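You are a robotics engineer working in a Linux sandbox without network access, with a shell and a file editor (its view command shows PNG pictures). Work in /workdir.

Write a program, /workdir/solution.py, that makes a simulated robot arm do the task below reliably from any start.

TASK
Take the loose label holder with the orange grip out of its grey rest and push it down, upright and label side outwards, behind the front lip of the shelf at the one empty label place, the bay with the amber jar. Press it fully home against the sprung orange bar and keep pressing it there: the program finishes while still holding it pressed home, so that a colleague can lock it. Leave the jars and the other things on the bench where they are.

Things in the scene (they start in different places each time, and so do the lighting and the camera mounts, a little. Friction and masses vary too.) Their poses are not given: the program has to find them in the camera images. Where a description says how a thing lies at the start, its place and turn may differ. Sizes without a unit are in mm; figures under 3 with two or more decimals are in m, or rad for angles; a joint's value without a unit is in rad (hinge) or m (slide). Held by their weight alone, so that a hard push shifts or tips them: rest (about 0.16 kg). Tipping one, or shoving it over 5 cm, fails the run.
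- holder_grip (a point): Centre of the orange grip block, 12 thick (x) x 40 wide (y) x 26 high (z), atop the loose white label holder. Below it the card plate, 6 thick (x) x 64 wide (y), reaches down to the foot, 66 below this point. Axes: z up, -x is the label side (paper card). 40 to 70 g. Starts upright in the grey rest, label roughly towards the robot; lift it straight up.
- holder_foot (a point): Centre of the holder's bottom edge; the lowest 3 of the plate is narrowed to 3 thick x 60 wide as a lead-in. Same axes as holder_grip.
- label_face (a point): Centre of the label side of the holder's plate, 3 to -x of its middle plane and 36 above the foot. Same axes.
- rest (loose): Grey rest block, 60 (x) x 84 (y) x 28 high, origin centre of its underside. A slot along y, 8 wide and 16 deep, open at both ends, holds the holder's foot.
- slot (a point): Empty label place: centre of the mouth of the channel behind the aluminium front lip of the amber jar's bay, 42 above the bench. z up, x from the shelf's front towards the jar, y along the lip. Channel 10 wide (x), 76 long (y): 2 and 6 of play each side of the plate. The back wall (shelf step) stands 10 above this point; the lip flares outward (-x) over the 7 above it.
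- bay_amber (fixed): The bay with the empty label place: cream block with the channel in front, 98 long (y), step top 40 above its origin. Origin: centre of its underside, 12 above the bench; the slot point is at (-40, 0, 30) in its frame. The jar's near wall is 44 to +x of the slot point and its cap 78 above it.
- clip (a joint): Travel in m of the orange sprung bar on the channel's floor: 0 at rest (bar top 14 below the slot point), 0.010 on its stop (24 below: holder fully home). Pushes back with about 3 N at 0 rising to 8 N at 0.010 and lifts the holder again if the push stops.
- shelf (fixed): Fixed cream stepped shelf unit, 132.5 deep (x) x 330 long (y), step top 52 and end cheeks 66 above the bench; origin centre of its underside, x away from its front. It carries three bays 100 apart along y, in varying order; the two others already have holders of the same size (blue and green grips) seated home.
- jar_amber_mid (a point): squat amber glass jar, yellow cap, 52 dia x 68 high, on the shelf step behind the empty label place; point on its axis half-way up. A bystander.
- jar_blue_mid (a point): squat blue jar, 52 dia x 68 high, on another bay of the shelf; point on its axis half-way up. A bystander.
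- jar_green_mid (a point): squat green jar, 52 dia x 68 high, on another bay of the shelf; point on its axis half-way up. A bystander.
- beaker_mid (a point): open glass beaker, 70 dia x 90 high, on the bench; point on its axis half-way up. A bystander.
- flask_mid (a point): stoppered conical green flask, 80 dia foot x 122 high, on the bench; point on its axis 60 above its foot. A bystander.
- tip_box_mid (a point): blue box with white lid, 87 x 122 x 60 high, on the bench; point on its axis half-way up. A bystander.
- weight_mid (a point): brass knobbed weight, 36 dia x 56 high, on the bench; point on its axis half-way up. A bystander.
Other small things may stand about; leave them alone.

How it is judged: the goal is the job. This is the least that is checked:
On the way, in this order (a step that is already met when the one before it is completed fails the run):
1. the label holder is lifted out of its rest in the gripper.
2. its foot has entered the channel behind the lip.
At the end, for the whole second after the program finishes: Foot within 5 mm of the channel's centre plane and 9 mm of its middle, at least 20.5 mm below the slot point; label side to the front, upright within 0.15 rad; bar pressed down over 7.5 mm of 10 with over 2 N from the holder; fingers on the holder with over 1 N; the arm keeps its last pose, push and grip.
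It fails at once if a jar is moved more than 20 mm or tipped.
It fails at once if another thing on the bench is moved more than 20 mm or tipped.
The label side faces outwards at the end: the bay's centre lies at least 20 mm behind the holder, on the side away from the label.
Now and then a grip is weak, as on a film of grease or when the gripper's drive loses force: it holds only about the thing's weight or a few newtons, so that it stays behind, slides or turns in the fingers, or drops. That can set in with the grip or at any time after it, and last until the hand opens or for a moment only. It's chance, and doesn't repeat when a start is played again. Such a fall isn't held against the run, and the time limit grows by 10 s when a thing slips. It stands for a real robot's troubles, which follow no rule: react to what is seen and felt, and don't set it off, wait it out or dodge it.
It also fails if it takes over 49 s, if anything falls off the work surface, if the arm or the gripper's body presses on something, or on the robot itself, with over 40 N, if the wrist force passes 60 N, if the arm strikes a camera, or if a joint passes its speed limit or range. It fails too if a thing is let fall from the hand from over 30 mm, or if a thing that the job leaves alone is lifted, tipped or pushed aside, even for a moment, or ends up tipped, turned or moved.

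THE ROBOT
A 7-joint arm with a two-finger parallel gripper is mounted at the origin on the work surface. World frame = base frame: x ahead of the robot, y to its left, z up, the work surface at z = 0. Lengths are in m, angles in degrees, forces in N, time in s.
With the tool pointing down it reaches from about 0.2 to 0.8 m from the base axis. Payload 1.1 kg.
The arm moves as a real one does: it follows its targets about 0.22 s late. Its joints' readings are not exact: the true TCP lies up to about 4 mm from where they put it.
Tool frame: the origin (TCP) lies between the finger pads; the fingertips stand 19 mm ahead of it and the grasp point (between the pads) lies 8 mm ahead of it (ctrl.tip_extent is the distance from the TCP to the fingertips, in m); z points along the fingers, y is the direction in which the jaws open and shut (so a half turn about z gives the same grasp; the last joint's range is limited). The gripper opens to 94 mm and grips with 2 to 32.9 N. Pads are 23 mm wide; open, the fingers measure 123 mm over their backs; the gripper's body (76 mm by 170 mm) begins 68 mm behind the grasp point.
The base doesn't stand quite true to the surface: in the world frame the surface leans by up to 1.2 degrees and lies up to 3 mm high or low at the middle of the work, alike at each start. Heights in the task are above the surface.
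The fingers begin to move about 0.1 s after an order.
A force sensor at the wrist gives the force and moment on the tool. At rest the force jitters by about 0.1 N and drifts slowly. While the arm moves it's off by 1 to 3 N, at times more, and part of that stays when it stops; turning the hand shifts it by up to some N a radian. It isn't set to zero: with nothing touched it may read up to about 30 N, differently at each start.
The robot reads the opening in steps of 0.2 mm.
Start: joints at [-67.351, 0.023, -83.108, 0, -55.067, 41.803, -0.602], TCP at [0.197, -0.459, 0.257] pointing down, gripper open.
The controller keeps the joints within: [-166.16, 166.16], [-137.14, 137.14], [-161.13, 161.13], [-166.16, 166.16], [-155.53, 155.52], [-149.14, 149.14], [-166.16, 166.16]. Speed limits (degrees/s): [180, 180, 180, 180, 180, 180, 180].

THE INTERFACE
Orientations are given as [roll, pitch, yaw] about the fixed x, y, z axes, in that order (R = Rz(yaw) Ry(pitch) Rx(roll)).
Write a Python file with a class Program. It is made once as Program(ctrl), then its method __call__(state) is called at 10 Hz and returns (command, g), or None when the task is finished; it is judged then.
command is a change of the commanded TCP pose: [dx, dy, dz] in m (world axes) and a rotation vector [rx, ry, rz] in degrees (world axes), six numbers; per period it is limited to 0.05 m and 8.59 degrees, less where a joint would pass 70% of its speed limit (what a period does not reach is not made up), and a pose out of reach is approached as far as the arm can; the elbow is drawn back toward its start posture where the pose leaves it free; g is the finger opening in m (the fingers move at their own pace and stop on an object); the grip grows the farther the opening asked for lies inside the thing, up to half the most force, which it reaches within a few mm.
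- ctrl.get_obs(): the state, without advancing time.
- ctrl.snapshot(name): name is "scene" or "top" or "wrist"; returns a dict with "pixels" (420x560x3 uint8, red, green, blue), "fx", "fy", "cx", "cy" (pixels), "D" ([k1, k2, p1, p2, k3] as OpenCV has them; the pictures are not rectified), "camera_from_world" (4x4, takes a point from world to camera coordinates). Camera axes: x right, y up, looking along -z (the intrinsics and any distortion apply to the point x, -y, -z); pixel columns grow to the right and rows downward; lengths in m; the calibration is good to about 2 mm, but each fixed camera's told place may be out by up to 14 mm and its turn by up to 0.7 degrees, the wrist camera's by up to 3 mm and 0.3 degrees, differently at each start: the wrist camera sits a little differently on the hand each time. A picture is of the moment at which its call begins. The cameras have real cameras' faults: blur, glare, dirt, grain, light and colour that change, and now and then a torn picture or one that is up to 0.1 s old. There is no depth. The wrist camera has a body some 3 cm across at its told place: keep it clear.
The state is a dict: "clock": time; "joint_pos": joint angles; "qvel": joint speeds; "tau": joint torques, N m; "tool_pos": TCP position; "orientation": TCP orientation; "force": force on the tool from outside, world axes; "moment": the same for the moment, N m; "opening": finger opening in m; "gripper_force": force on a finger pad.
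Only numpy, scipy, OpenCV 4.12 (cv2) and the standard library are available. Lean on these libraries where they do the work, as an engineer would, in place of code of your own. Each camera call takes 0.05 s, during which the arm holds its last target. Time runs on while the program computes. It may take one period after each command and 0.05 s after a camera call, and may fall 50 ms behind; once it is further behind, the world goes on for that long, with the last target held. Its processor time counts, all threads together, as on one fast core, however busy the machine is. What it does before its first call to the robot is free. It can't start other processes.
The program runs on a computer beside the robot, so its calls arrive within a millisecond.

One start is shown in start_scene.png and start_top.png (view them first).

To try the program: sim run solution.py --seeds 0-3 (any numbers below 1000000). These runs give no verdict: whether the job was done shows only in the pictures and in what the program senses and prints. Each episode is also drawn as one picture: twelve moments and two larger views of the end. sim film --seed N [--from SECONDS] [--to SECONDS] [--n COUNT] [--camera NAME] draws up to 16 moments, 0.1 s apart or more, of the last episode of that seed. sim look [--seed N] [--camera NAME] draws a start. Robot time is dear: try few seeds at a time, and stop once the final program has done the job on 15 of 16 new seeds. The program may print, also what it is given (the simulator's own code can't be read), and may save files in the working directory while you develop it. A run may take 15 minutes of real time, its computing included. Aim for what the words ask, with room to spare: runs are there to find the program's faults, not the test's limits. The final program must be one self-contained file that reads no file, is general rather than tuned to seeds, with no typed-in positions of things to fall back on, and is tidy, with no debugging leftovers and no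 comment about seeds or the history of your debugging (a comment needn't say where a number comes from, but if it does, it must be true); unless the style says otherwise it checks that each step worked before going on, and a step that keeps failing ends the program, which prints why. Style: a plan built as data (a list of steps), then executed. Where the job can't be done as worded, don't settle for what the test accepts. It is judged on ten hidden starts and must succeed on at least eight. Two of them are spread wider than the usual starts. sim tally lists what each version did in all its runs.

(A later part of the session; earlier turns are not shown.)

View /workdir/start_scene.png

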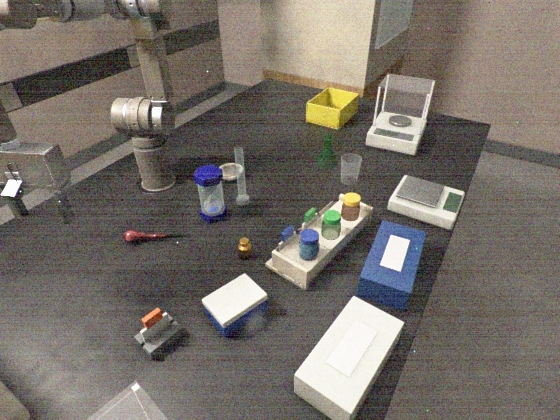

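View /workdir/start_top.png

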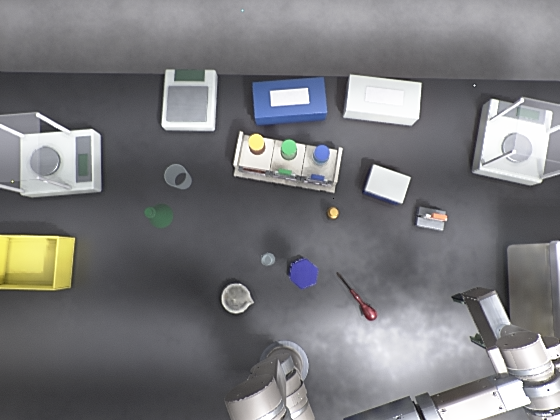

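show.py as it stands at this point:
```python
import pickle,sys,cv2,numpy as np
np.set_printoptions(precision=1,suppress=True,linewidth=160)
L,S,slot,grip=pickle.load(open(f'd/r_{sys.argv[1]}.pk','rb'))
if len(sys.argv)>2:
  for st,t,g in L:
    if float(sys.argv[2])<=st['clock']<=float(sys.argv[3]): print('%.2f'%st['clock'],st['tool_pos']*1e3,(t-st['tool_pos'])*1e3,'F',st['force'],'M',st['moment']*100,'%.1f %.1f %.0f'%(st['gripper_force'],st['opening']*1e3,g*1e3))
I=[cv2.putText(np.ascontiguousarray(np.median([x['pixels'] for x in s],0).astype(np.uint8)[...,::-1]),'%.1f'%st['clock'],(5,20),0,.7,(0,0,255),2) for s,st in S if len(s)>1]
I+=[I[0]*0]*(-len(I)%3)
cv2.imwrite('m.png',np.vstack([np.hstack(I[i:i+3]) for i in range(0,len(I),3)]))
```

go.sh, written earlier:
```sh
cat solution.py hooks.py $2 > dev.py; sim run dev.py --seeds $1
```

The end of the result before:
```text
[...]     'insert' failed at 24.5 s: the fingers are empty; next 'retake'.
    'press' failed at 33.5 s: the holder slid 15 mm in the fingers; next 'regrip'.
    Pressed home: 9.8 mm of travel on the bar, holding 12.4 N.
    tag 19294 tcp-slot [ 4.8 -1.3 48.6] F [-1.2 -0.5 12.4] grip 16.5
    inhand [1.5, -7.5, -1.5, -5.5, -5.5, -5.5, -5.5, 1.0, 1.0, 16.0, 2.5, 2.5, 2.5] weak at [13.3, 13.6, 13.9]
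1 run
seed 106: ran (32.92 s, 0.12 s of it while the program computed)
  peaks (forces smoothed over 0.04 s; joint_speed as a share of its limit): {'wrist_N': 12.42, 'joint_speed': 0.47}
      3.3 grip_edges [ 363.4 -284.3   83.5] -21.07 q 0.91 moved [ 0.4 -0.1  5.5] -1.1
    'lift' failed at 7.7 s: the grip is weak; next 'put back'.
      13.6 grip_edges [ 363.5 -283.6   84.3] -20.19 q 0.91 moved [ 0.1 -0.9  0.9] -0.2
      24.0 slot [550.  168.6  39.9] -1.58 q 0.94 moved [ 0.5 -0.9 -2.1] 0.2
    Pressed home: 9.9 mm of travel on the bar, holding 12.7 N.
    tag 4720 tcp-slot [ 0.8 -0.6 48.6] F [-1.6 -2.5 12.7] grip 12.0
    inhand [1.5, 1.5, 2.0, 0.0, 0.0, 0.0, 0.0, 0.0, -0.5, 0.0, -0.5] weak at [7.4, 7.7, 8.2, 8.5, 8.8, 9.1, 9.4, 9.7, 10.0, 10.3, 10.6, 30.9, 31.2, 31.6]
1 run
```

```bash
cd /workdir; python3 show.py 19294 28 36 | cut -c1-115 | awk 'NR%2'; sim film --seed 105 --from 24 --to 40 --n 16 --camera wrist | tee o.txt; cp $(grep -o '/workdir/pics/[^ ]*png' o.txt | tail -1) m1.png
```

View /workdir/m1.png

```text
28.07 [518.3  89.1 128.6] [-0.7  0.2 -9.6] F [3.3 0.9 3. ] M [ 11.    1.2 -11.2] 0.0 34.0 34
28.27 [517.8  89.  120.9] [-0.2  0.2 -7.9] F [3.3 0.1 3.3] M [ 10.7   0.4 -10.8] 0.0 34.0 34
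28.48 [517.7  89.  114.3] [-0.1  0.3 -7.3] F [3.5 0.7 2.9] M [ 11.2   1.2 -11.5] 0.0 34.0 34
28.68 [517.7  89.  108.2] [-0.1  0.3 -7.2] F [2.7 0.4 2.9] M [ 11.5   1.2 -11.2] 0.0 34.0 34
28.88 [517.8  89.  103.2] [ 2.8  0.3 -2.2] F [3.1 1.  3. ] M [  9.9   2.4 -11.6] 0.0 34.0 34
29.07 [518.2  88.8  98.7] [9.1 0.6 2.3] F [2.6 0.7 3. ] M [ 11.5   3.5 -11.8] 0.0 34.0 34
29.27 [525.8  88.6  99.9] [8.2 0.7 1.1] F [2.9 0.8 3.5] M [  9.3   4.9 -11.3] 0.1 34.0 34
29.48 [533.1  88.9 101.2] [ 4.   0.4 -0.2] F [3.1 0.8 3.1] M [ 10.2   2.2 -10.3] 0.1 34.0 34
29.68 [536.3  89.  101.6] [ 0.7  0.3 -0.6] F [3.2 0.7 2.9] M [  9.7   2.2 -10.7] 0.0 34.0 34
29.88 [537.   89.1 101.8] [ 0.1  0.3 -0.8] F [3.3 0.7 2.7] M [ 10.1   2.3 -11. ] 0.0 34.0 34
30.07 [537.1  89.1 101.8] [-0.1  0.3 -0.8] F [3.  0.7 2.9] M [  9.4   2.1 -10.9] 0.0 34.0 34
30.27 [537.1  89.1 101.7] [-0.1  0.3 -2.7] F [3.  0.6 3. ] M [  9.4   2.7 -11.3] 0.0 34.0 34
30.48 [537.5  89.1 100.8] [-0.4  0.2 -3.8] F [3.2 0.5 3. ] M [ 11.   3. -12.] 0.0 34.0 34
30.68 [538.6  89.3 100. ] [-1.5  0.1 -3. ] F [3.2 0.7 3. ] M [ 10.7   2.4 -11.6] 0.0 34.0 34
30.88 [539.   89.4  99.9] [-1.9 -0.  -2.9] F [3.  0.6 2.9] M [ 10.    2.5 -11.4] 0.0 34.0 34
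31.07 [538.1  89.2  98.8] [-1.   0.1 -1.8] F [3.  0.6 3.2] M [ 11.    2.1 -11.7] 0.0 21.3 0
31.27 [537.8  89.2  98.5] [-0.8  0.2 -1.5] F [3.2 0.5 4.7] M [ 10.5   1.8 -11.6] 16.4 11.9 0
31.77 [537.6  89.1  97.9] [-0.5  0.2 -2.5] F [4.1 0.7 4.8] M [ 12.  -19.3 -11.9] 16.4 11.9 0
31.98 [537.5  89.1  96.4] [-0.4  0.2 -2.6] F [4.1 0.9 5. ] M [ 10.7 -20.8 -11.5] 16.4 11.9 0
32.17 [537.3  89.   94.6] [-0.2  0.3 -2.4] F [4.1 1.4 5.2] M [ 15.6 -17.2 -11.1] 16.4 11.9 0
32.38 [537.2  88.8  93.1] [-0.1  0.6 -2.5] F [4.  0.6 5.3] M [ 10.7 -15.5 -10.9] 16.4 11.9 0
32.58 [537.2  88.8  91.5] [-0.1  0.6 -2.5] F [3.7 0.7 5.2] M [ 10.6 -13.5 -11.2] 16.4 11.9 0
32.77 [537.1  88.8  89.9] [-0.1  0.6 -2.5] F [3.8 0.8 4.8] M [ 11.  -11.1 -11.8] 16.4 11.9 0
32.98 [537.1  88.8  88.3] [-0.1  0.6 -2.5] F [3.7 0.6 5.1] M [ 10.6  -8.  -11.3] 16.4 11.9 0
33.17 [537.1  88.8  86.7] [-0.   0.6 -2.5] F [3.9 1.1 4.9] M [ 10.5  -6.3 -12. ] 16.4 11.9 0
33.38 [537.1  88.8  85.1] [-0.   0.6 -2.5] F [3.4 0.8 5.1] M [ 11.4  -4.  -11.3] 16.4 11.9 0
33.73 [537.1  88.8  82.8] [-0.   0.6 -0. ] F [3.6 0.7 5. ] M [ 10.6  -1.4 -12.7] 16.4 11.9 0
33.92 [537.   88.7  82.7] [0.1 0.6 0.1] F [3.4 0.7 2.8] M [  9.6   3.1 -11.8] 0.0 24.3 34
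34.12 [537.   88.8  82.7] [0.  0.6 0.1] F [3.4 0.8 2.9] M [ 10.4   1.6 -11.3] 0.0 33.8 34
34.33 [537.   88.8  82.8] [0.  0.6 1.1] F [3.4 0.8 3. ] M [ 10.1   1.  -11.4] 0.0 34.0 34
34.52 [536.7  88.7  82.7] [0.3 0.6 7.2] F [3.1 0.7 3.2] M [ 11.2   2.  -12. ] 0.0 34.0 34
34.73 [534.   88.3  84.4] [ 3.1  1.1 11.5] F [2.9 0.4 2.7] M [ 10.7   3.2 -12. ] 0.0 34.0 34
34.92 [536.7  88.7  94. ] [0.4 0.7 3. ] F [3.3 0.5 3.2] M [ 10.4   0.8 -11.4] 0.0 34.0 34
35.12 [537.1  88.8  97. ] [-0.   0.6 -0. ] F [3.4 0.8 2.7] M [  9.8   1.3 -11.2] 0.0 34.0 34
35.33 [537.1  88.8  97.5] [-0.1  0.6 -0.5] F [3.3 0.6 2.7] M [  9.8   1.5 -11.8] 0.0 34.0 0
35.52 [537.2  88.8  97.7] [-0.1  0.6 -0.7] F [3.3 0.5 2.4] M [  9.4   0.4 -11.9] 16.4 11.9 0
picture: /workdir/pics/part_0_105.png
```

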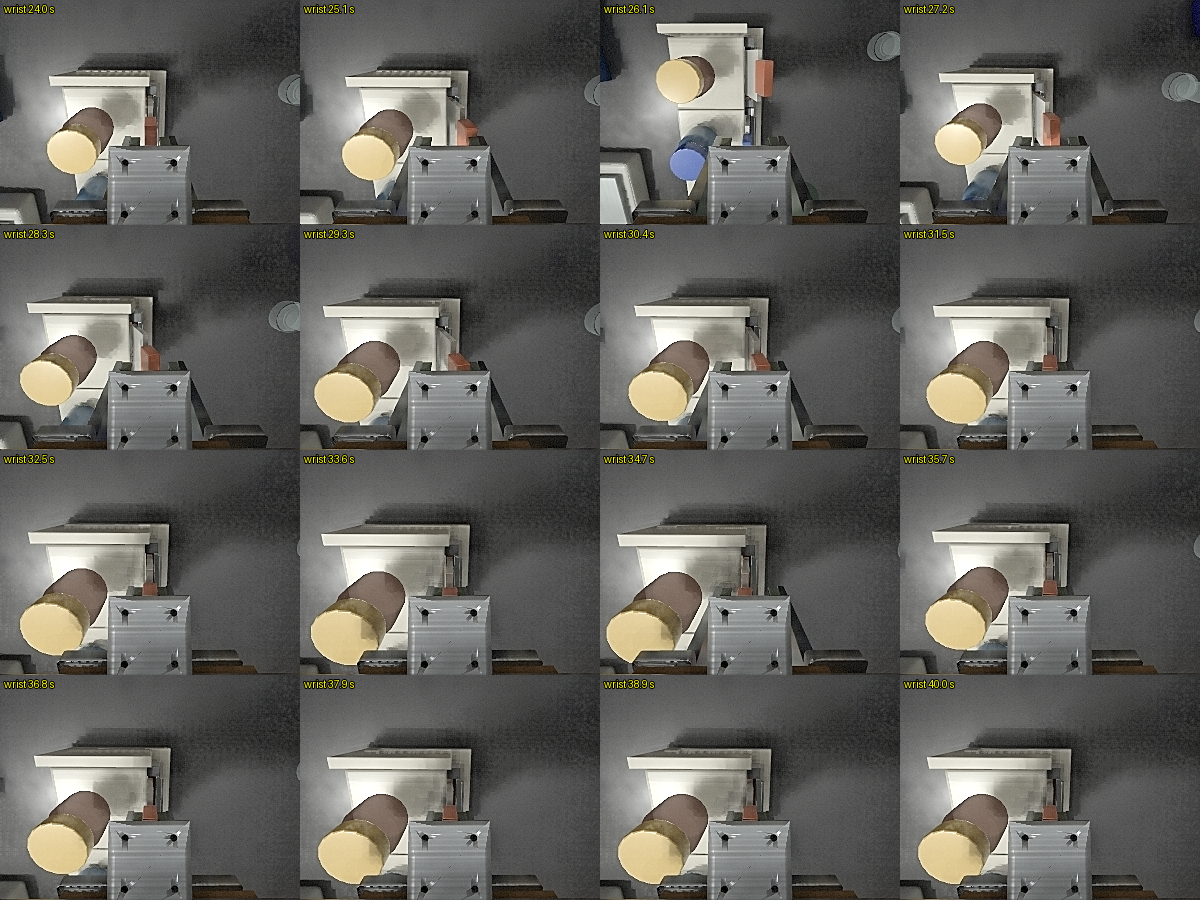

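```bash
cd /workdir; sed -n '1,62p;282,640p' solution.py; python3 -m pyflakes solution.py; awk 'length>120' solution.py
```

```text
"""Move the orange label holder from its rest into the amber jar's bay and keep it pressed home.

The top camera gives rough places, the wrist camera fits edge models for the exact ones, and the
wrist force guides the insertion. The jaws close across the grip's thickness, which squares the
plate to the hand and lets the wrist camera look along the channel and watch the grip for slips.
The job itself is the list PLAN at the end of the file. Units: m, degrees, N, s.
"""
import itertools
import math
from collections import Counter, namedtuple
from functools import partial

import cv2
import numpy as np
from scipy.ndimage import gaussian_filter1d, map_coordinates, uniform_filter1d
from scipy.optimize import least_squares
from scipy.spatial.transform import Rotation

cv2.setNumThreads(1)

# Sizes of the things.
GRIP_SIZE = np.array([0.012, 0.040, 0.026])
GRIP_TO_FOOT = 0.066
GRIP_HEIGHT_IN_REST = 0.078
SLOT_HEIGHT = 0.042
STEP_ABOVE_SLOT = 0.010
BAR_DEPTH = 0.014
HOME_DEPTH = 0.024
FLOOR_DEPTH = 0.030
CHANNEL_HALF_WIDTH = 0.005
CHANNEL_HALF_LENGTH = 0.038
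BAY_HALF_LENGTH = 0.049
BAY_PITCH = 0.100
SLOT_TO_JAR = 0.070
CAP_HEIGHT = 0.120
CAP_RADIUS = 0.023

# The hand and how it moves.
OPEN = 0.060
LOOSE = 0.034               # lets go of the grip but keeps the holder from leaning far
SHUT = 0.0
GRASP_DEPTH = 0.006         # the grip's centre is held this far ahead of the TCP
TRAVEL_HEIGHT = 0.310       # the holder's foot clears tall glassware
LOOK_HEIGHT = 0.210
PERIOD = 0.1
PRESS_BAND = (10.5, 15.0)   # the bar's spring gives 8 N on its stop
TOUCH_FORCE = 2.2
ENTERED = 0.004             # a foot this far below the slot point is in the channel
FIRM_GRIP = 10.0
MAX_SLIDE = 0.006           # a holder that has slid farther in the fingers is gripped anew
STILL_SLIDING = 0.002       # so is one that keeps sliding by this much while it is lifted
AIMS = [(-0.0005, 0.0), (-0.002, 0.005), (-0.002, -0.005)]  # offsets from the slot point, tried in turn

GRIP_YAWS = np.arange(-80.0, 81.0, 10.0)
UP = np.array([0.0, 0.0, 1.0])


class StepFailed(Exception):
    """A step's check did not pass."""


class Slipped(StepFailed):
    """Motions as generators that yield one command per period."""

    def __init__(self, ctrl):
        self.ctrl = ctrl
        self.state = ctrl.get_obs()
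        self.target = self.position
        self.turn = self.orientation
        self.jaws = OPEN
        view = self.look(shots=1)
        self.tcp_in_camera = view.axes @ (self.position - view.eye)

    @property
    def position(self):
        return np.array(self.state["tool_pos"])

    @property
    def orientation(self):
        return Rotation.from_euler("xyz", self.state["orientation"], degrees=True)

    def command(self, target, turn=None):
        turn = self.turn if turn is None else turn
        change = np.r_[target - self.target, (turn * self.turn.inv()).as_rotvec(degrees=True)]
        self.target, self.turn = np.array(target), turn
        yield change, self.jaws

    def wait(self, periods):
        for _ in range(periods):
            yield from self.command(self.target)

    def move(self, goal, turn=None, speed=0.35, settle=4):
        """A straight move with a smooth start and stop; speed is its peak."""
        start, start_turn = self.target, self.turn
        swing = np.zeros(3) if turn is None else (turn * start_turn.inv()).as_rotvec()
        duration = 1.5 * max(np.linalg.norm(goal - start) / speed, np.linalg.norm(swing) / np.radians(65))
        for u in np.linspace(0, 1, max(4, int(np.ceil(duration / PERIOD))) + 1)[1:]:
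            s = u * u * (3 - 2 * u)
            yield from self.command(start + s * (goal - start), Rotation.from_rotvec(s * swing) * start_turn)
        yield from self.wait(settle)

    def halt_descent(self):
        """Take back the lead that the target has over the arm, so that it does not turn into force."""
        yield from self.command(np.r_[self.target[:2], max(self.target[2], self.position[2] - 0.002)])

    def set_jaws(self, opening):
        self.jaws = opening
        yield from self.wait(3)
        for _ in range(20):
            before = self.state["opening"]
            yield from self.wait(1)
            if abs(self.state["opening"] - before) < 0.0003:
                return

    def mean_force(self, periods=3):
        readings = []
        for _ in range(periods):
            yield from self.wait(1)
            readings.append(self.state["force"])
        return np.mean(readings, axis=0)

    def look(self, camera="wrist", shots=3):
        return View([self.ctrl.snapshot(camera) for _ in range(shots)])

    def nominal_grip(self, view):
        """Where a well held grip would be at the moment of a wrist view."""
        tcp = view.eye + self.tcp_in_camera @ view.axes
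        return Frame(tcp - GRASP_DEPTH * UP, self.state["orientation"][2] - 90)

    def rise(self, height, speed=0.2, settle=0):
        yield from self.move(np.r_[self.target[:2], height], speed=speed, settle=settle)


# ---------------------------------------------------------------- the steps

class Job:
    """What is known so far, and the steps that act on it."""

    def __init__(self, arm):
        self.arm = arm
        self.start_pose = arm.target, arm.turn
        self.ruled_out = []     # places that looked like the grip but were not
        self.doubted = False    # whether the present place has failed one look already
        self.grip = None        # frame of the grip's centre where it is picked up
        self.slot = None        # frame of the slot point
        self.seams = None       # sides of the slot that have a next bay
        self.held = None        # offset of the grip from its nominal place in the hand
        self.held_first = None  # the same, as it was when the fingers closed
        self.free_force = None  # force reading with the holder touching nothing
        self.bar_height = None  # TCP height at which the foot touches the bar
        self.aims = itertools.cycle(AIMS)

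    def push(self):
        """Force on the holder, in the slot's axes."""
        return self.slot.rotation.apply(self.arm.state["force"] - self.free_force, inverse=True)

    def foot_depth(self):
        return GRIP_TO_FOOT + GRASP_DEPTH - self.held[2] - self.slot.local(self.arm.position)[2]

    def tcp_for(self, depth, aim):
        """TCP position that puts the foot at a depth below the slot point."""
        return self.slot.at(np.r_[aim, GRIP_TO_FOOT + GRASP_DEPTH - depth] - self.held)

    def check_not_lost(self):
        if self.arm.state["opening"] < GRIP_SIZE[0] / 3:
            raise Lost("the fingers are empty")

    def measure_hold(self, view=None):
        """Update how far the holder has slid; across the jaws it cannot move."""
        self.check_not_lost()
        view = view or self.arm.look()
        seen = grip_in_hand(view, self.arm.nominal_grip(view))
        self.held = seen if self.held is None else np.r_[self.held[:2], seen[2]]

    def check_hold(self):
        self.measure_hold()
        shift = self.held[2] - self.held_first[2]
        if abs(shift) > MAX_SLIDE:
            raise Slipped(f"the holder slid {1000 * shift:.0f} mm in the fingers")
        if self.arm.state["gripper_force"] < FIRM_GRIP:
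            raise Slipped("the grip is weak")

    def close_on_grip(self):
        yield from self.arm.set_jaws(SHUT)
        self.measure_hold()
        self.held_first = self.held
        if abs(self.arm.state["opening"] - GRIP_SIZE[0]) > 0.002 or self.arm.state["gripper_force"] < FIRM_GRIP:
            raise Slipped("the fingers did not close firmly on the grip")

    def survey(self):
        yield from self.arm.wait(1)
        view = self.arm.look("top", 5)
        self.slot, self.seams = rough_slot(view)
        places = [grip for grip in grip_candidates(view, np.r_[view.eye[:2], GRIP_HEIGHT_IN_REST], 0.66, 0.003)
                  if 0.2 < np.linalg.norm(grip.origin[:2]) < 0.75
                  and np.linalg.norm(self.slot.local(grip.origin)[:2] - [0.04, 0]) > 0.09
                  and all(np.linalg.norm(grip.origin - other) > 0.04 for other in self.ruled_out)]
        if not places:
            self.ruled_out.clear()
            raise StepFailed("no upright orange grip is in sight")
        self.grip = places[0]

    def locate_holder(self):
        views, guess = [], self.grip
        for along, height in ((0.075, LOOK_HEIGHT), (0.030, 0.150)):
            yield from self.arm.move(np.r_[guess.at([0, along, 0])[:2], height], guess.hand)
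            views.append(self.arm.look())
            if len(views) == 1:
                places = grip_candidates(views[0], guess.origin, 0.06, 0.0015)
                if not places:
                    self.ruled_out.append(guess.origin)
                    raise Lost("the grip is not where it seemed to be")
                guess = places[0]
        grip, matched = fit_model(views, grip_edges, guess)
        if matched < 0.5 or np.linalg.norm(grip.origin - guess.origin) > 0.018:
            self.doubted = not self.doubted
            if not self.doubted:
                self.ruled_out.append(guess.origin)
                raise Lost("the orange thing is not the grip")
            self.grip = Frame(guess.at([0.01, 0, 0]), guess.yaw)  # look past any dirt on the lens next time
            raise StepFailed("the grip's outline does not fit")
        self.grip, self.doubted = grip, False

    def stand_back(self):
        """Clear the top camera's view."""
        yield from self.arm.rise(TRAVEL_HEIGHT)
        yield from self.arm.move(*self.start_pose)

    def grasp(self):
        self.held = None
        yield from self.arm.move(self.grip.at([0, 0, 0.05]), self.grip.hand, settle=0)
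        yield from self.arm.move(self.grip.at([0, 0, GRASP_DEPTH]), speed=0.1)
        yield from self.close_on_grip()

    def lift(self):
        """Lift in stages; after the first the foot is still in the rest's slot."""
        slides = []
        for height in (0.010, 0.040):
            yield from self.arm.move(self.grip.at([0, 0, GRASP_DEPTH + height]), speed=2 * height, settle=3)
            self.check_hold()
            slides.append(self.held[2])
        if slides[0] - slides[1] > STILL_SLIDING:
            raise Slipped("the holder keeps sliding")

    def carry(self):
        yield from self.arm.rise(TRAVEL_HEIGHT)
        self.check_not_lost()
        yield from self.arm.move(np.r_[self.slot.at([0.03, 0.045, 0])[:2], TRAVEL_HEIGHT], self.slot.hand)

    def put_back(self):
        """Lower the holder until it is felt to stand in its rest, or the hand is where it took it."""
        arm = self.arm
        seated = GRASP_DEPTH + max(0.0, self.held_first[2] - self.held[2])
        free_force = yield from arm.mean_force(2)
        for shift in (0.002, -0.002, 0.0):
            while arm.state["force"][2] - free_force[2] < 3 and self.grip.local(arm.target)[2] > GRASP_DEPTH + 0.001:
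                yield from arm.command(arm.target - 0.0015 * UP)
            yield from arm.halt_descent()
            if self.grip.local(arm.position)[2] < seated + 0.010:
                return
            yield from arm.move(self.grip.at([shift, 0, seated + 0.026]), speed=0.04)
        raise StepFailed("the foot does not find the rest's slot")

    def let_go(self):
        yield from self.arm.set_jaws(OPEN)
        yield from self.arm.move(self.arm.target + 0.06 * UP, settle=0)

    def locate_slot(self):
        """Look twice from behind the step's edge, so that it stands out against the channel."""
        views = [self.arm.look()]
        guess = slot_from_cap(views[0], self.slot)
        yield from self.arm.move(np.r_[guess.at([0.014, 0.075, 0])[:2], LOOK_HEIGHT], guess.hand, speed=0.15)
        views.append(self.arm.look())
        self.measure_hold(views[-1])
        guess = slot_from_cap(views[1], guess)
        slot, matched = fit_model(views, partial(slot_edges, self.seams), guess)
        if matched < 0.45 or np.linalg.norm(guess.local(slot.origin)[:2]) > 0.012:
            raise StepFailed("the edges of the bay do not fit")
        slot.origin[2] = np.clip(slot.origin[2], SLOT_HEIGHT - 0.003, SLOT_HEIGHT + 0.003)  # touch refines it
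        self.slot = slot

    def insert(self):
        """Lower the foot to the bar, giving way to the lip's flare."""
        arm, aim = self.arm, next(self.aims)
        yield from arm.move(self.tcp_for(-0.070, aim), self.slot.hand, speed=0.2, settle=0)
        yield from arm.move(self.tcp_for(-0.020, aim), speed=0.1, settle=3)
        self.measure_hold()
        self.free_force = yield from arm.mean_force()
        touching = False
        while not touching and self.foot_depth() < HOME_DEPTH:
            self.check_not_lost()
            push = self.push()
            if push[2] > 4:
                raise StepFailed("the foot landed beside the channel")
            give = np.where(np.abs(push[:2]) > 1.5, 0.0003 * np.sign(push[:2]), 0)
            yield from arm.command(arm.target + self.slot.rotation.apply(np.r_[give, -0.0014]))
            touching = self.foot_depth() > ENTERED and self.push()[2] > TOUCH_FORCE
        self.bar_height = arm.position[2]
        self.measure_hold()
        if self.foot_depth() < ENTERED:
            raise StepFailed("the foot is not in the channel")
        if touching:
            self.slot.origin[2] += BAR_DEPTH - self.foot_depth()

    def press(self):
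        """Push the bar to its stop, and settle on a steady force above the spring's."""
        arm, (low, high) = self.arm, PRESS_BAND
        self.check_hold()
        steady, on_stop = 0, False
        for _ in range(70):
            push, travel = self.push()[2], self.bar_height - arm.position[2]
            steady = steady + 1 if low < push < high else 0
            giving = travel > 0.015 or (on_stop and push < 6) or arm.state["gripper_force"] < FIRM_GRIP
            if steady >= 7 or giving:
                break
            on_stop = on_stop or push > 9
            step = 0.0 if steady else 0.0002 * np.sign(low - push) if on_stop else 0.0008 if push < 6 else 0.0004
            yield from arm.command(arm.target - step * UP)
        self.check_hold()
        yield from arm.wait(1)
        push, travel = self.push()[2], self.bar_height - arm.position[2]
        if push < low - 1:
            raise Slipped("the push does not hold")
        if travel < 0.007 and self.foot_depth() < HOME_DEPTH - 0.003:
            raise StepFailed("the holder stopped short of home")
        print(f"Pressed home: {1000 * travel:.1f} mm of travel on the bar, holding {push:.1f} N.")

    def regrip(self):
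        """Unload the bar, let the holder stand on it between loose fingers, and grip it anew."""
        arm = self.arm
        for _ in range(25):
            if self.push()[2] < TOUCH_FORCE:
                break
            yield from arm.command(arm.target + 0.001 * UP)
        yield from arm.set_jaws(LOOSE)
        height = self.slot.origin[2] - BAR_DEPTH + GRIP_TO_FOOT + GRASP_DEPTH
        yield from arm.move(np.r_[arm.target[:2], height], speed=0.04, settle=2)
        self.free_force = yield from arm.mean_force(2)
        self.bar_height = arm.position[2]
        yield from self.close_on_grip()

    def retake(self):
        """Straddle a holder that has dropped into the channel, where it may lean either way."""
        arm = self.arm
        yield from arm.set_jaws(LOOSE)
        yield from arm.rise(0.165)
        yield from arm.move(np.r_[self.slot.at([0, 0.07, 0])[:2], 0.165])
        standing = GRIP_TO_FOOT - BAR_DEPTH
        places = [self.slot.local(grip.origin)
                  for grip in grip_candidates(arm.look(), self.slot.at([0, 0, standing]), 0.06, 0.0015)
                  if abs(grip.yaw - self.slot.yaw) < 15]
        if not places or abs(places[0][0]) > 0.032 or abs(places[0][1]) > 0.012:
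            raise Lost("the holder has fallen outside the channel")
        across = min(places[0][0], 0.009) - self.held[0]  # the far finger stays clear of the jar
        along = np.clip(places[0][1], -0.006, 0.006)
        yield from arm.move(self.slot.at([across, along, standing + 0.05]), settle=0)
        yield from arm.move(self.slot.at([across, along, standing + 0.04]), settle=2)
        self.free_force = yield from arm.mean_force(2)
        while self.slot.local(arm.target)[2] > standing + GRASP_DEPTH + 0.004:
            if self.push()[2] > 2.5:
                raise StepFailed("a finger landed on the holder")
            yield from arm.command(arm.target - 0.003 * UP)
        yield from arm.move(np.r_[self.slot.at([-self.held[0], along, 0])[:2], arm.target[2]], speed=0.04, settle=2)

    def withdraw(self):
        yield from self.arm.rise(self.arm.target[2] + 0.01, speed=0.03)


# ---------------------------------------------------------------- the plan

# A step names the one that follows it, and for each kind of failure the one that deals with it.
Step = namedtuple("Step", "name action then on_failure")

PLAN = [
    Step("survey", Job.survey, "locate holder", {StepFailed: "survey"}),
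    Step("locate holder", Job.locate_holder, "grasp", {Lost: "stand back", StepFailed: "locate holder"}),
    Step("grasp", Job.grasp, "lift", {StepFailed: "let go"}),
    Step("lift", Job.lift, "carry", {Lost: "let go", StepFailed: "put back"}),
    Step("carry", Job.carry, "locate slot", {Lost: "let go"}),
    Step("locate slot", Job.locate_slot, "insert", {Lost: None, StepFailed: "carry"}),
    Step("insert", Job.insert, "press", {Lost: "retake", StepFailed: "withdraw"}),
    Step("press", Job.press, None, {Slipped: "regrip", Lost: "retake", StepFailed: "withdraw"}),
    # Reached only after a failure.
    Step("stand back", Job.stand_back, "survey", {}),
    Step("put back", Job.put_back, "let go", {StepFailed: "carry"}),
    Step("let go", Job.let_go, "locate holder", {}),
    Step("withdraw", Job.withdraw, "carry", {}),
    Step("retake", Job.retake, "regrip", {Lost: None, StepFailed: "retake"}),
    Step("regrip", Job.regrip, "press", {Lost: "retake", StepFailed: "regrip"}),
]
MAX_FAILURES = 4


def execute(plan, job):
    steps, failures = {step.name: step for step in plan}, Counter()
    step = plan[0]
    while step:
        try:
            yield from step.action(job)
            following = step.then
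        except StepFailed as failure:
            failures[step.name] += 1
            following = step.on_failure.get(type(failure), step.on_failure.get(StepFailed))
            if following is None or failures[step.name] >= MAX_FAILURES:
                print(f"Giving up at '{step.name}': {failure}.")
                return
            print(f"'{step.name}' failed at {job.arm.state['clock']:.1f} s: {failure}; next '{following}'.")
        step = steps.get(following)


class Program:
    def __init__(self, ctrl):
        self.job = Job(Arm(ctrl))
        self.commands = execute(PLAN, self.job)

    def __call__(self, state):
        self.job.arm.state = state
        return next(self.commands, None)
```

```bash
cd /workdir; python3 - <<'E'
s=open('solution.py').read()
i=s.index("        touching = False\n");j=s.index("        if touching:\n")
s=s[:i]+'''        touching = False
        while not touching and self.foot_depth() < HOME_DEPTH:
            self.check_not_lost()
            sideways = self.push()[:2]
            give = np.where(np.abs(sideways) > 1.5, 0.0003 * np.sign(sideways), 0)
            yield from arm.command(arm.target + self.slot.rotation.apply(np.r_[give, -0.0014]))
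            touching = self.push()[2] > (TOUCH_FORCE if self.foot_depth() > ENTERED else BLOCKED_FORCE)
        self.bar_height = arm.position[2]
        yield from arm.halt_descent()
        self.measure_hold()
        if self.foot_depth() < ENTERED:
            raise StepFailed("the foot landed beside the channel")
'''+s[j:]
s=s.replace("self.slot.origin[2] += BAR_DEPTH - self.foot_depth()","self.slot.origin[2] += self.bar_height - self.tcp_for(BAR_DEPTH, aim)[2]")
s=s.replace("TOUCH_FORCE = 2.2\n","TOUCH_FORCE = 2.2           # the bar at rest pushes back with 3 N\nBLOCKED_FORCE = 4.0\n")
open('solution.py','w').write(s)
E
sim run solution.py --seeds 200 | tee o.txt; grep -q Pressed o.txt && sim run solution.py --seeds 201-207
```

```text
seed 200: ran (26.79 s, 0.14 s of it while the program computed)
  peaks (forces smoothed over 0.04 s; joint_speed as a share of its limit): {'wrist_N': 15.08, 'joint_speed': 0.32}
  printed:
    Pressed home: 9.7 mm of travel on the bar, holding 14.9 N.
seed 200 drawn, picture: /workdir/pics/film_34_200.png
1 run
seed 201: ran (22.68 s, 0.13 s of it while the program computed)
  peaks (forces smoothed over 0.04 s; joint_speed as a share of its limit): {'wrist_N': 12.36, 'joint_speed': 0.5}
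  printed:
    Pressed home: 9.4 mm of travel on the bar, holding 12.6 N.
seed 202: ran (23.08 s, 0.13 s of it while the program computed)
  peaks (forces smoothed over 0.04 s; joint_speed as a share of its limit): {'wrist_N': 11.54, 'joint_speed': 0.42}
  printed:
    Pressed home: 10.0 mm of travel on the bar, holding 12.0 N.
seed 203: ran (22.29 s, 0.14 s of it while the program computed)
  peaks (forces smoothed over 0.04 s; joint_speed as a share of its limit): {'wrist_N': 12.82, 'joint_speed': 0.37}
  printed:
    Pressed home: 10.0 mm of travel on the bar, holding 13.1 N.
seed 204: ran (23.48 s, 0.13 s of it while the program computed)
  peaks (forces smoothed over 0.04 s; joint_speed as a share of its limit): {'wrist_N': 13.47, 'joint_speed': 0.32}
  printed:
    Pressed home: 9.5 mm of travel on the bar, holding 13.4 N.
seed 205: ran (22.58 s, 0.13 s of it while the program computed)
  peaks (forces smoothed over 0.04 s; joint_speed as a share of its limit): {'wrist_N': 11.94, 'joint_speed': 0.32}
  printed:
    Pressed home: 9.4 mm of travel on the bar, holding 12.6 N.
seed 206: ran (23.17 s, 0.12 s of it while the program computed)
  peaks (forces smoothed over 0.04 s; joint_speed as a share of its limit): {'wrist_N': 13.44, 'joint_speed': 0.47}
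  printed:
    Pressed home: 9.9 mm of travel on the bar, holding 13.5 N.
seed 207: ran (22.89 s, 0.14 s of it while the program computed)
  peaks (forces smoothed over 0.04 s; joint_speed as a share of its limit): {'wrist_N': 13.17, 'joint_speed': 0.25}
  printed:
    Pressed home: 9.9 mm of travel on the bar, holding 13.2 N.
seed 201 drawn, picture: /workdir/pics/film_41_201.png
seed 202 drawn, picture: /workdir/pics/film_41_202.png
seed 203 drawn, picture: /workdir/pics/film_41_203.png
seed 204 drawn, picture: /workdir/pics/film_41_204.png
seed 205 drawn, picture: /workdir/pics/film_41_205.png
seed 206 drawn, picture: /workdir/pics/film_41_206.png
seed 207 drawn, picture: /workdir/pics/film_41_207.png
7 run
```

```bash
cd /workdir; sim run solution.py --seeds 208-215 | grep -v -e printed: -e drawn; python3 -c "
import cv2,glob,numpy as np
I=[cv2.imread(glob.glob(f'pics/film_*_{s}.png')[0])[675:] for s in range(200,216)]
I=[cv2.resize(i,(900,338),interpolation=cv2.INTER_AREA) for i in I]
for k,n in((0,'m.png'),(8,'m1.png')): cv2.imwrite(n,np.vstack([np.hstack(I[k+i:k+i+2]) for i in (0,2,4,6)]))"
```

View /workdir/m.png

View /workdir/m1.png

```text
seed 208: ran (22.9 s, 0.15 s of it while the program computed)
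  peaks (forces smoothed over 0.04 s; joint_speed as a share of its limit): {'wrist_N': 12.55, 'joint_speed': 0.3}
    Pressed home: 10.2 mm of travel on the bar, holding 12.8 N.
seed 209: ran (22.07 s, 0.12 s of it while the program computed)
  peaks (forces smoothed over 0.04 s; joint_speed as a share of its limit): {'wrist_N': 12.93, 'joint_speed': 0.36}
    Pressed home: 9.2 mm of travel on the bar, holding 13.2 N.
seed 210: ran (23.07 s, 0.12 s of it while the program computed)
  peaks (forces smoothed over 0.04 s; joint_speed as a share of its limit): {'wrist_N': 13.82, 'joint_speed': 0.43}
    Pressed home: 9.9 mm of travel on the bar, holding 14.4 N.
seed 211: ran (22.09 s, 0.14 s of it while the program computed)
  peaks (forces smoothed over 0.04 s; joint_speed as a share of its limit): {'wrist_N': 12.65, 'joint_speed': 0.35}
    Pressed home: 10.1 mm of travel on the bar, holding 12.9 N.
seed 212: ran (23.28 s, 0.13 s of it while the program computed)
  peaks (forces smoothed over 0.04 s; joint_speed as a share of its limit): {'wrist_N': 13.2, 'joint_speed': 0.36}
    Pressed home: 9.3 mm of travel on the bar, holding 13.6 N.
seed 213: ran (22.88 s, 0.13 s of it while the program computed)
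  peaks (forces smoothed over 0.04 s; joint_speed as a share of its limit): {'wrist_N': 13.6, 'joint_speed': 0.35}
    Pressed home: 10.0 mm of travel on the bar, holding 13.8 N.
seed 214: ran (22.67 s, 0.12 s of it while the program computed)
  peaks (forces smoothed over 0.04 s; joint_speed as a share of its limit): {'wrist_N': 13.1, 'joint_speed': 0.27}
    Pressed home: 9.7 mm of travel on the bar, holding 13.2 N.
seed 215: ran (22.29 s, 0.14 s of it while the program computed)
  peaks (forces smoothed over 0.04 s; joint_speed as a share of its limit): {'wrist_N': 13.53, 'joint_speed': 0.23}
    Pressed home: 9.7 mm of travel on the bar, holding 13.8 N.
8 run
```

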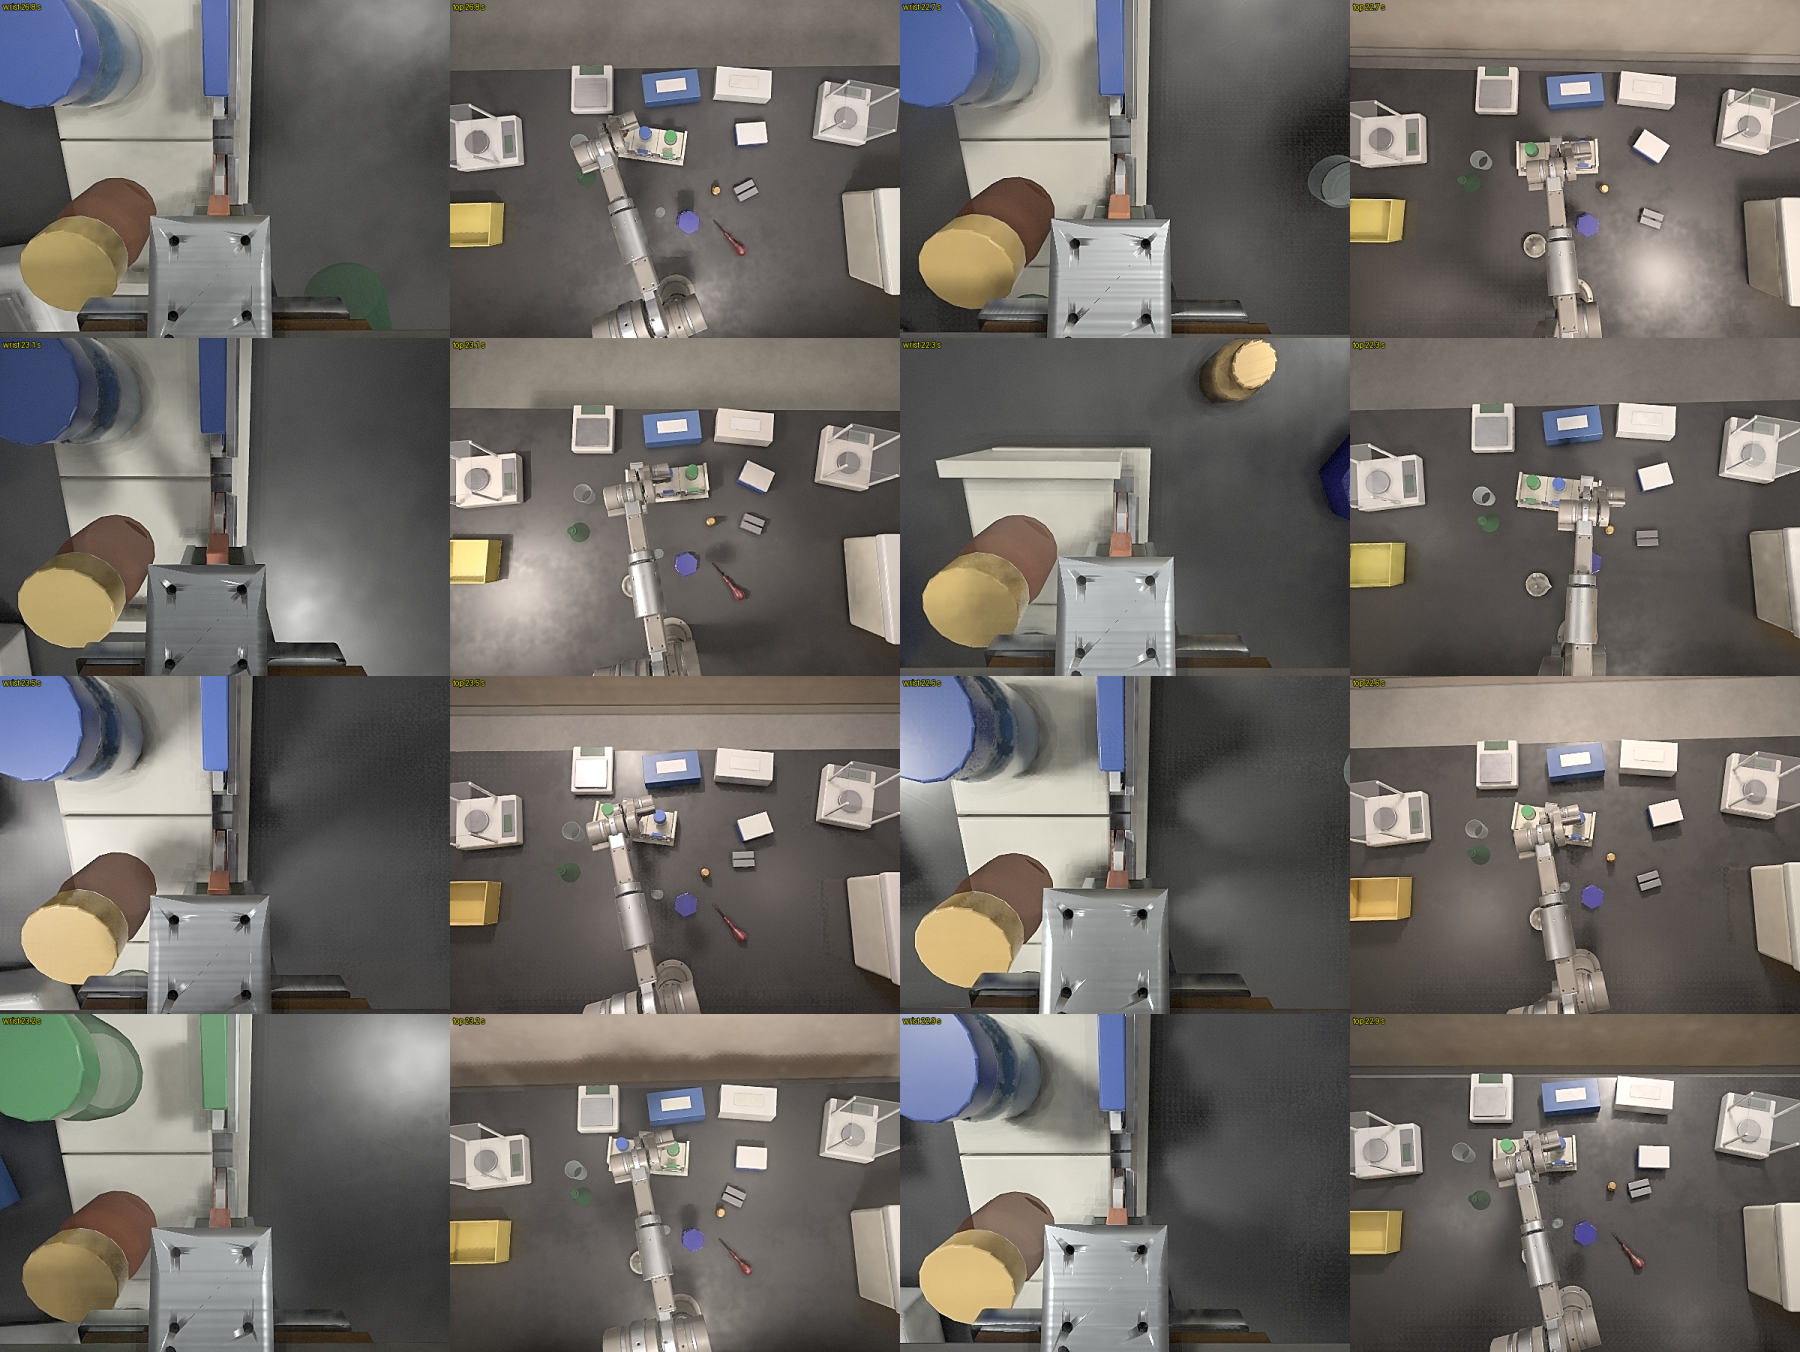

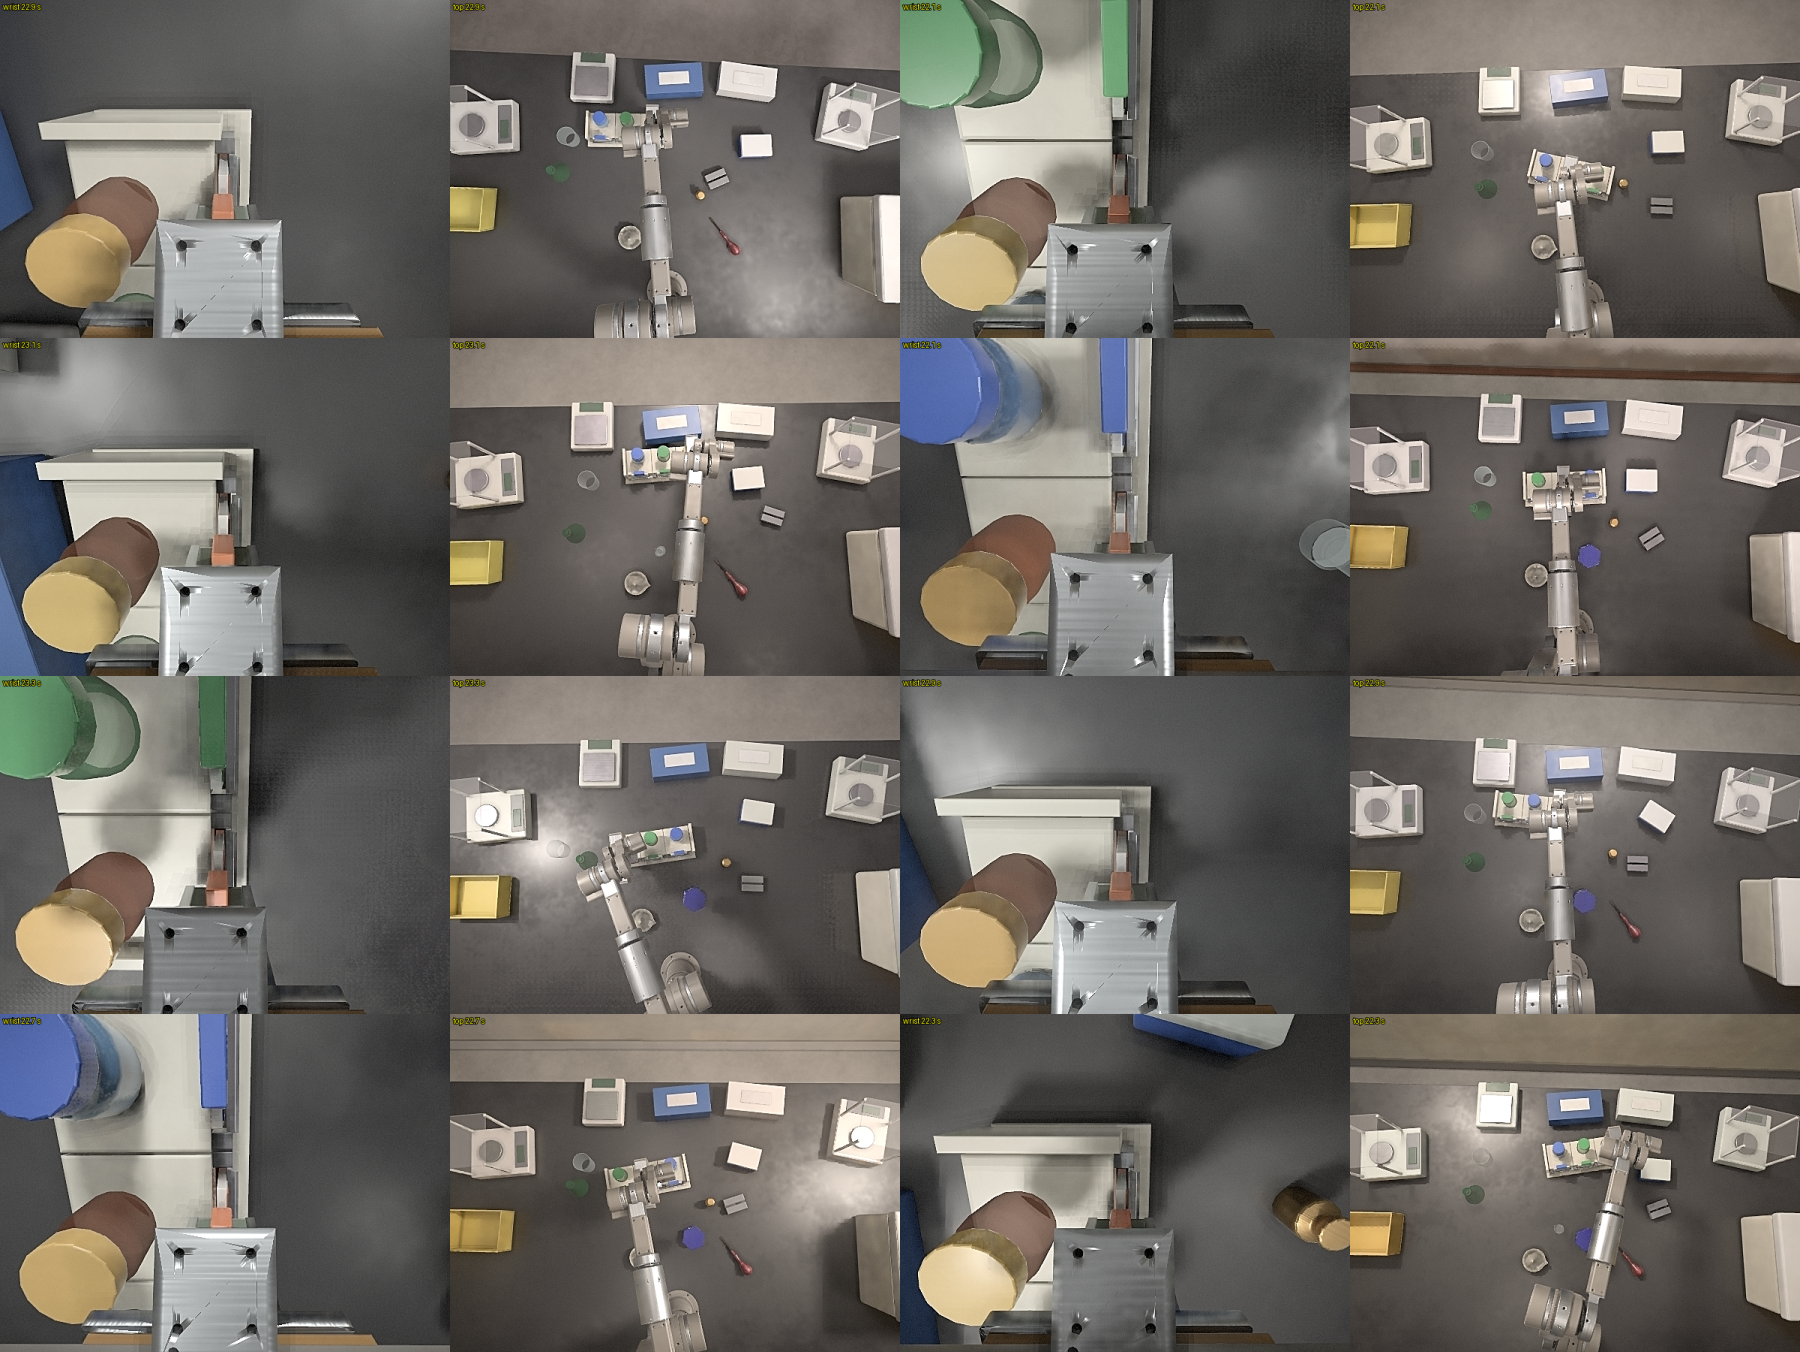

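```bash
cd /workdir; sim tally; grep -n -i -E "seed|pickle|open\(|debug" solution.py; mkdir -p dev_files; mv a[0-9].py p[01].py inj?.py hooks.py dev.py show.py crops.py mont.py go.sh o.txt m.png m1.png h.png s.png d dev_files/; ls
```

```text
version 1, p0.py: 1 runs, on seeds 0; peak wrist force 0 N, highest fall 0 mm, largest shift of a thing to be left alone 0 mm
version 2, p1.py: 3 runs, on seeds 4-6; peak wrist force 1 N, highest fall 0 mm, largest shift of a thing to be left alone 0 mm
version 3, dev.py: 1 runs, on seeds 5; peak wrist force 18 N, highest fall 0 mm, largest shift of a thing to be left alone 3 mm
version 4, dev.py: 8 runs, on seeds 28-35; peak wrist force 13 N, highest fall 0 mm, largest shift of a thing to be left alone 4 mm
version 5, dev.py: 8 runs, on seeds 100-107; peak wrist force 0 N, highest fall 0 mm, largest shift of a thing to be left alone 0 mm
version 6, dev.py: 8 runs, on seeds 100-107; peak wrist force 15 N, highest fall 5 mm, largest shift of a thing to be left alone 14 mm
version 7, dev.py: 1 runs, on seeds 105; peak wrist force 1 N, highest fall 0 mm, largest shift of a thing to be left alone 5 mm
version 8, dev.py: 1 runs, on seeds 106; peak wrist force 1 N, highest fall 1 mm, largest shift of a thing to be left alone 5 mm
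version 9, dev.py: 1 runs, on seeds 105; peak wrist force 12 N, highest fall 18 mm, largest shift of a thing to be left alone 5 mm
version 10, dev.py: 1 runs, on seeds 106; peak wrist force 12 N, highest fall 0 mm, largest shift of a thing to be left alone 2 mm
version 11, solution.py as it stands: 16 runs, on seeds 200-215; peak wrist force 15 N, highest fall 0 mm, largest shift of a thing to be left alone 3 mm
dev_files
pics
solution.py
start_scene.png
start_top.png
```

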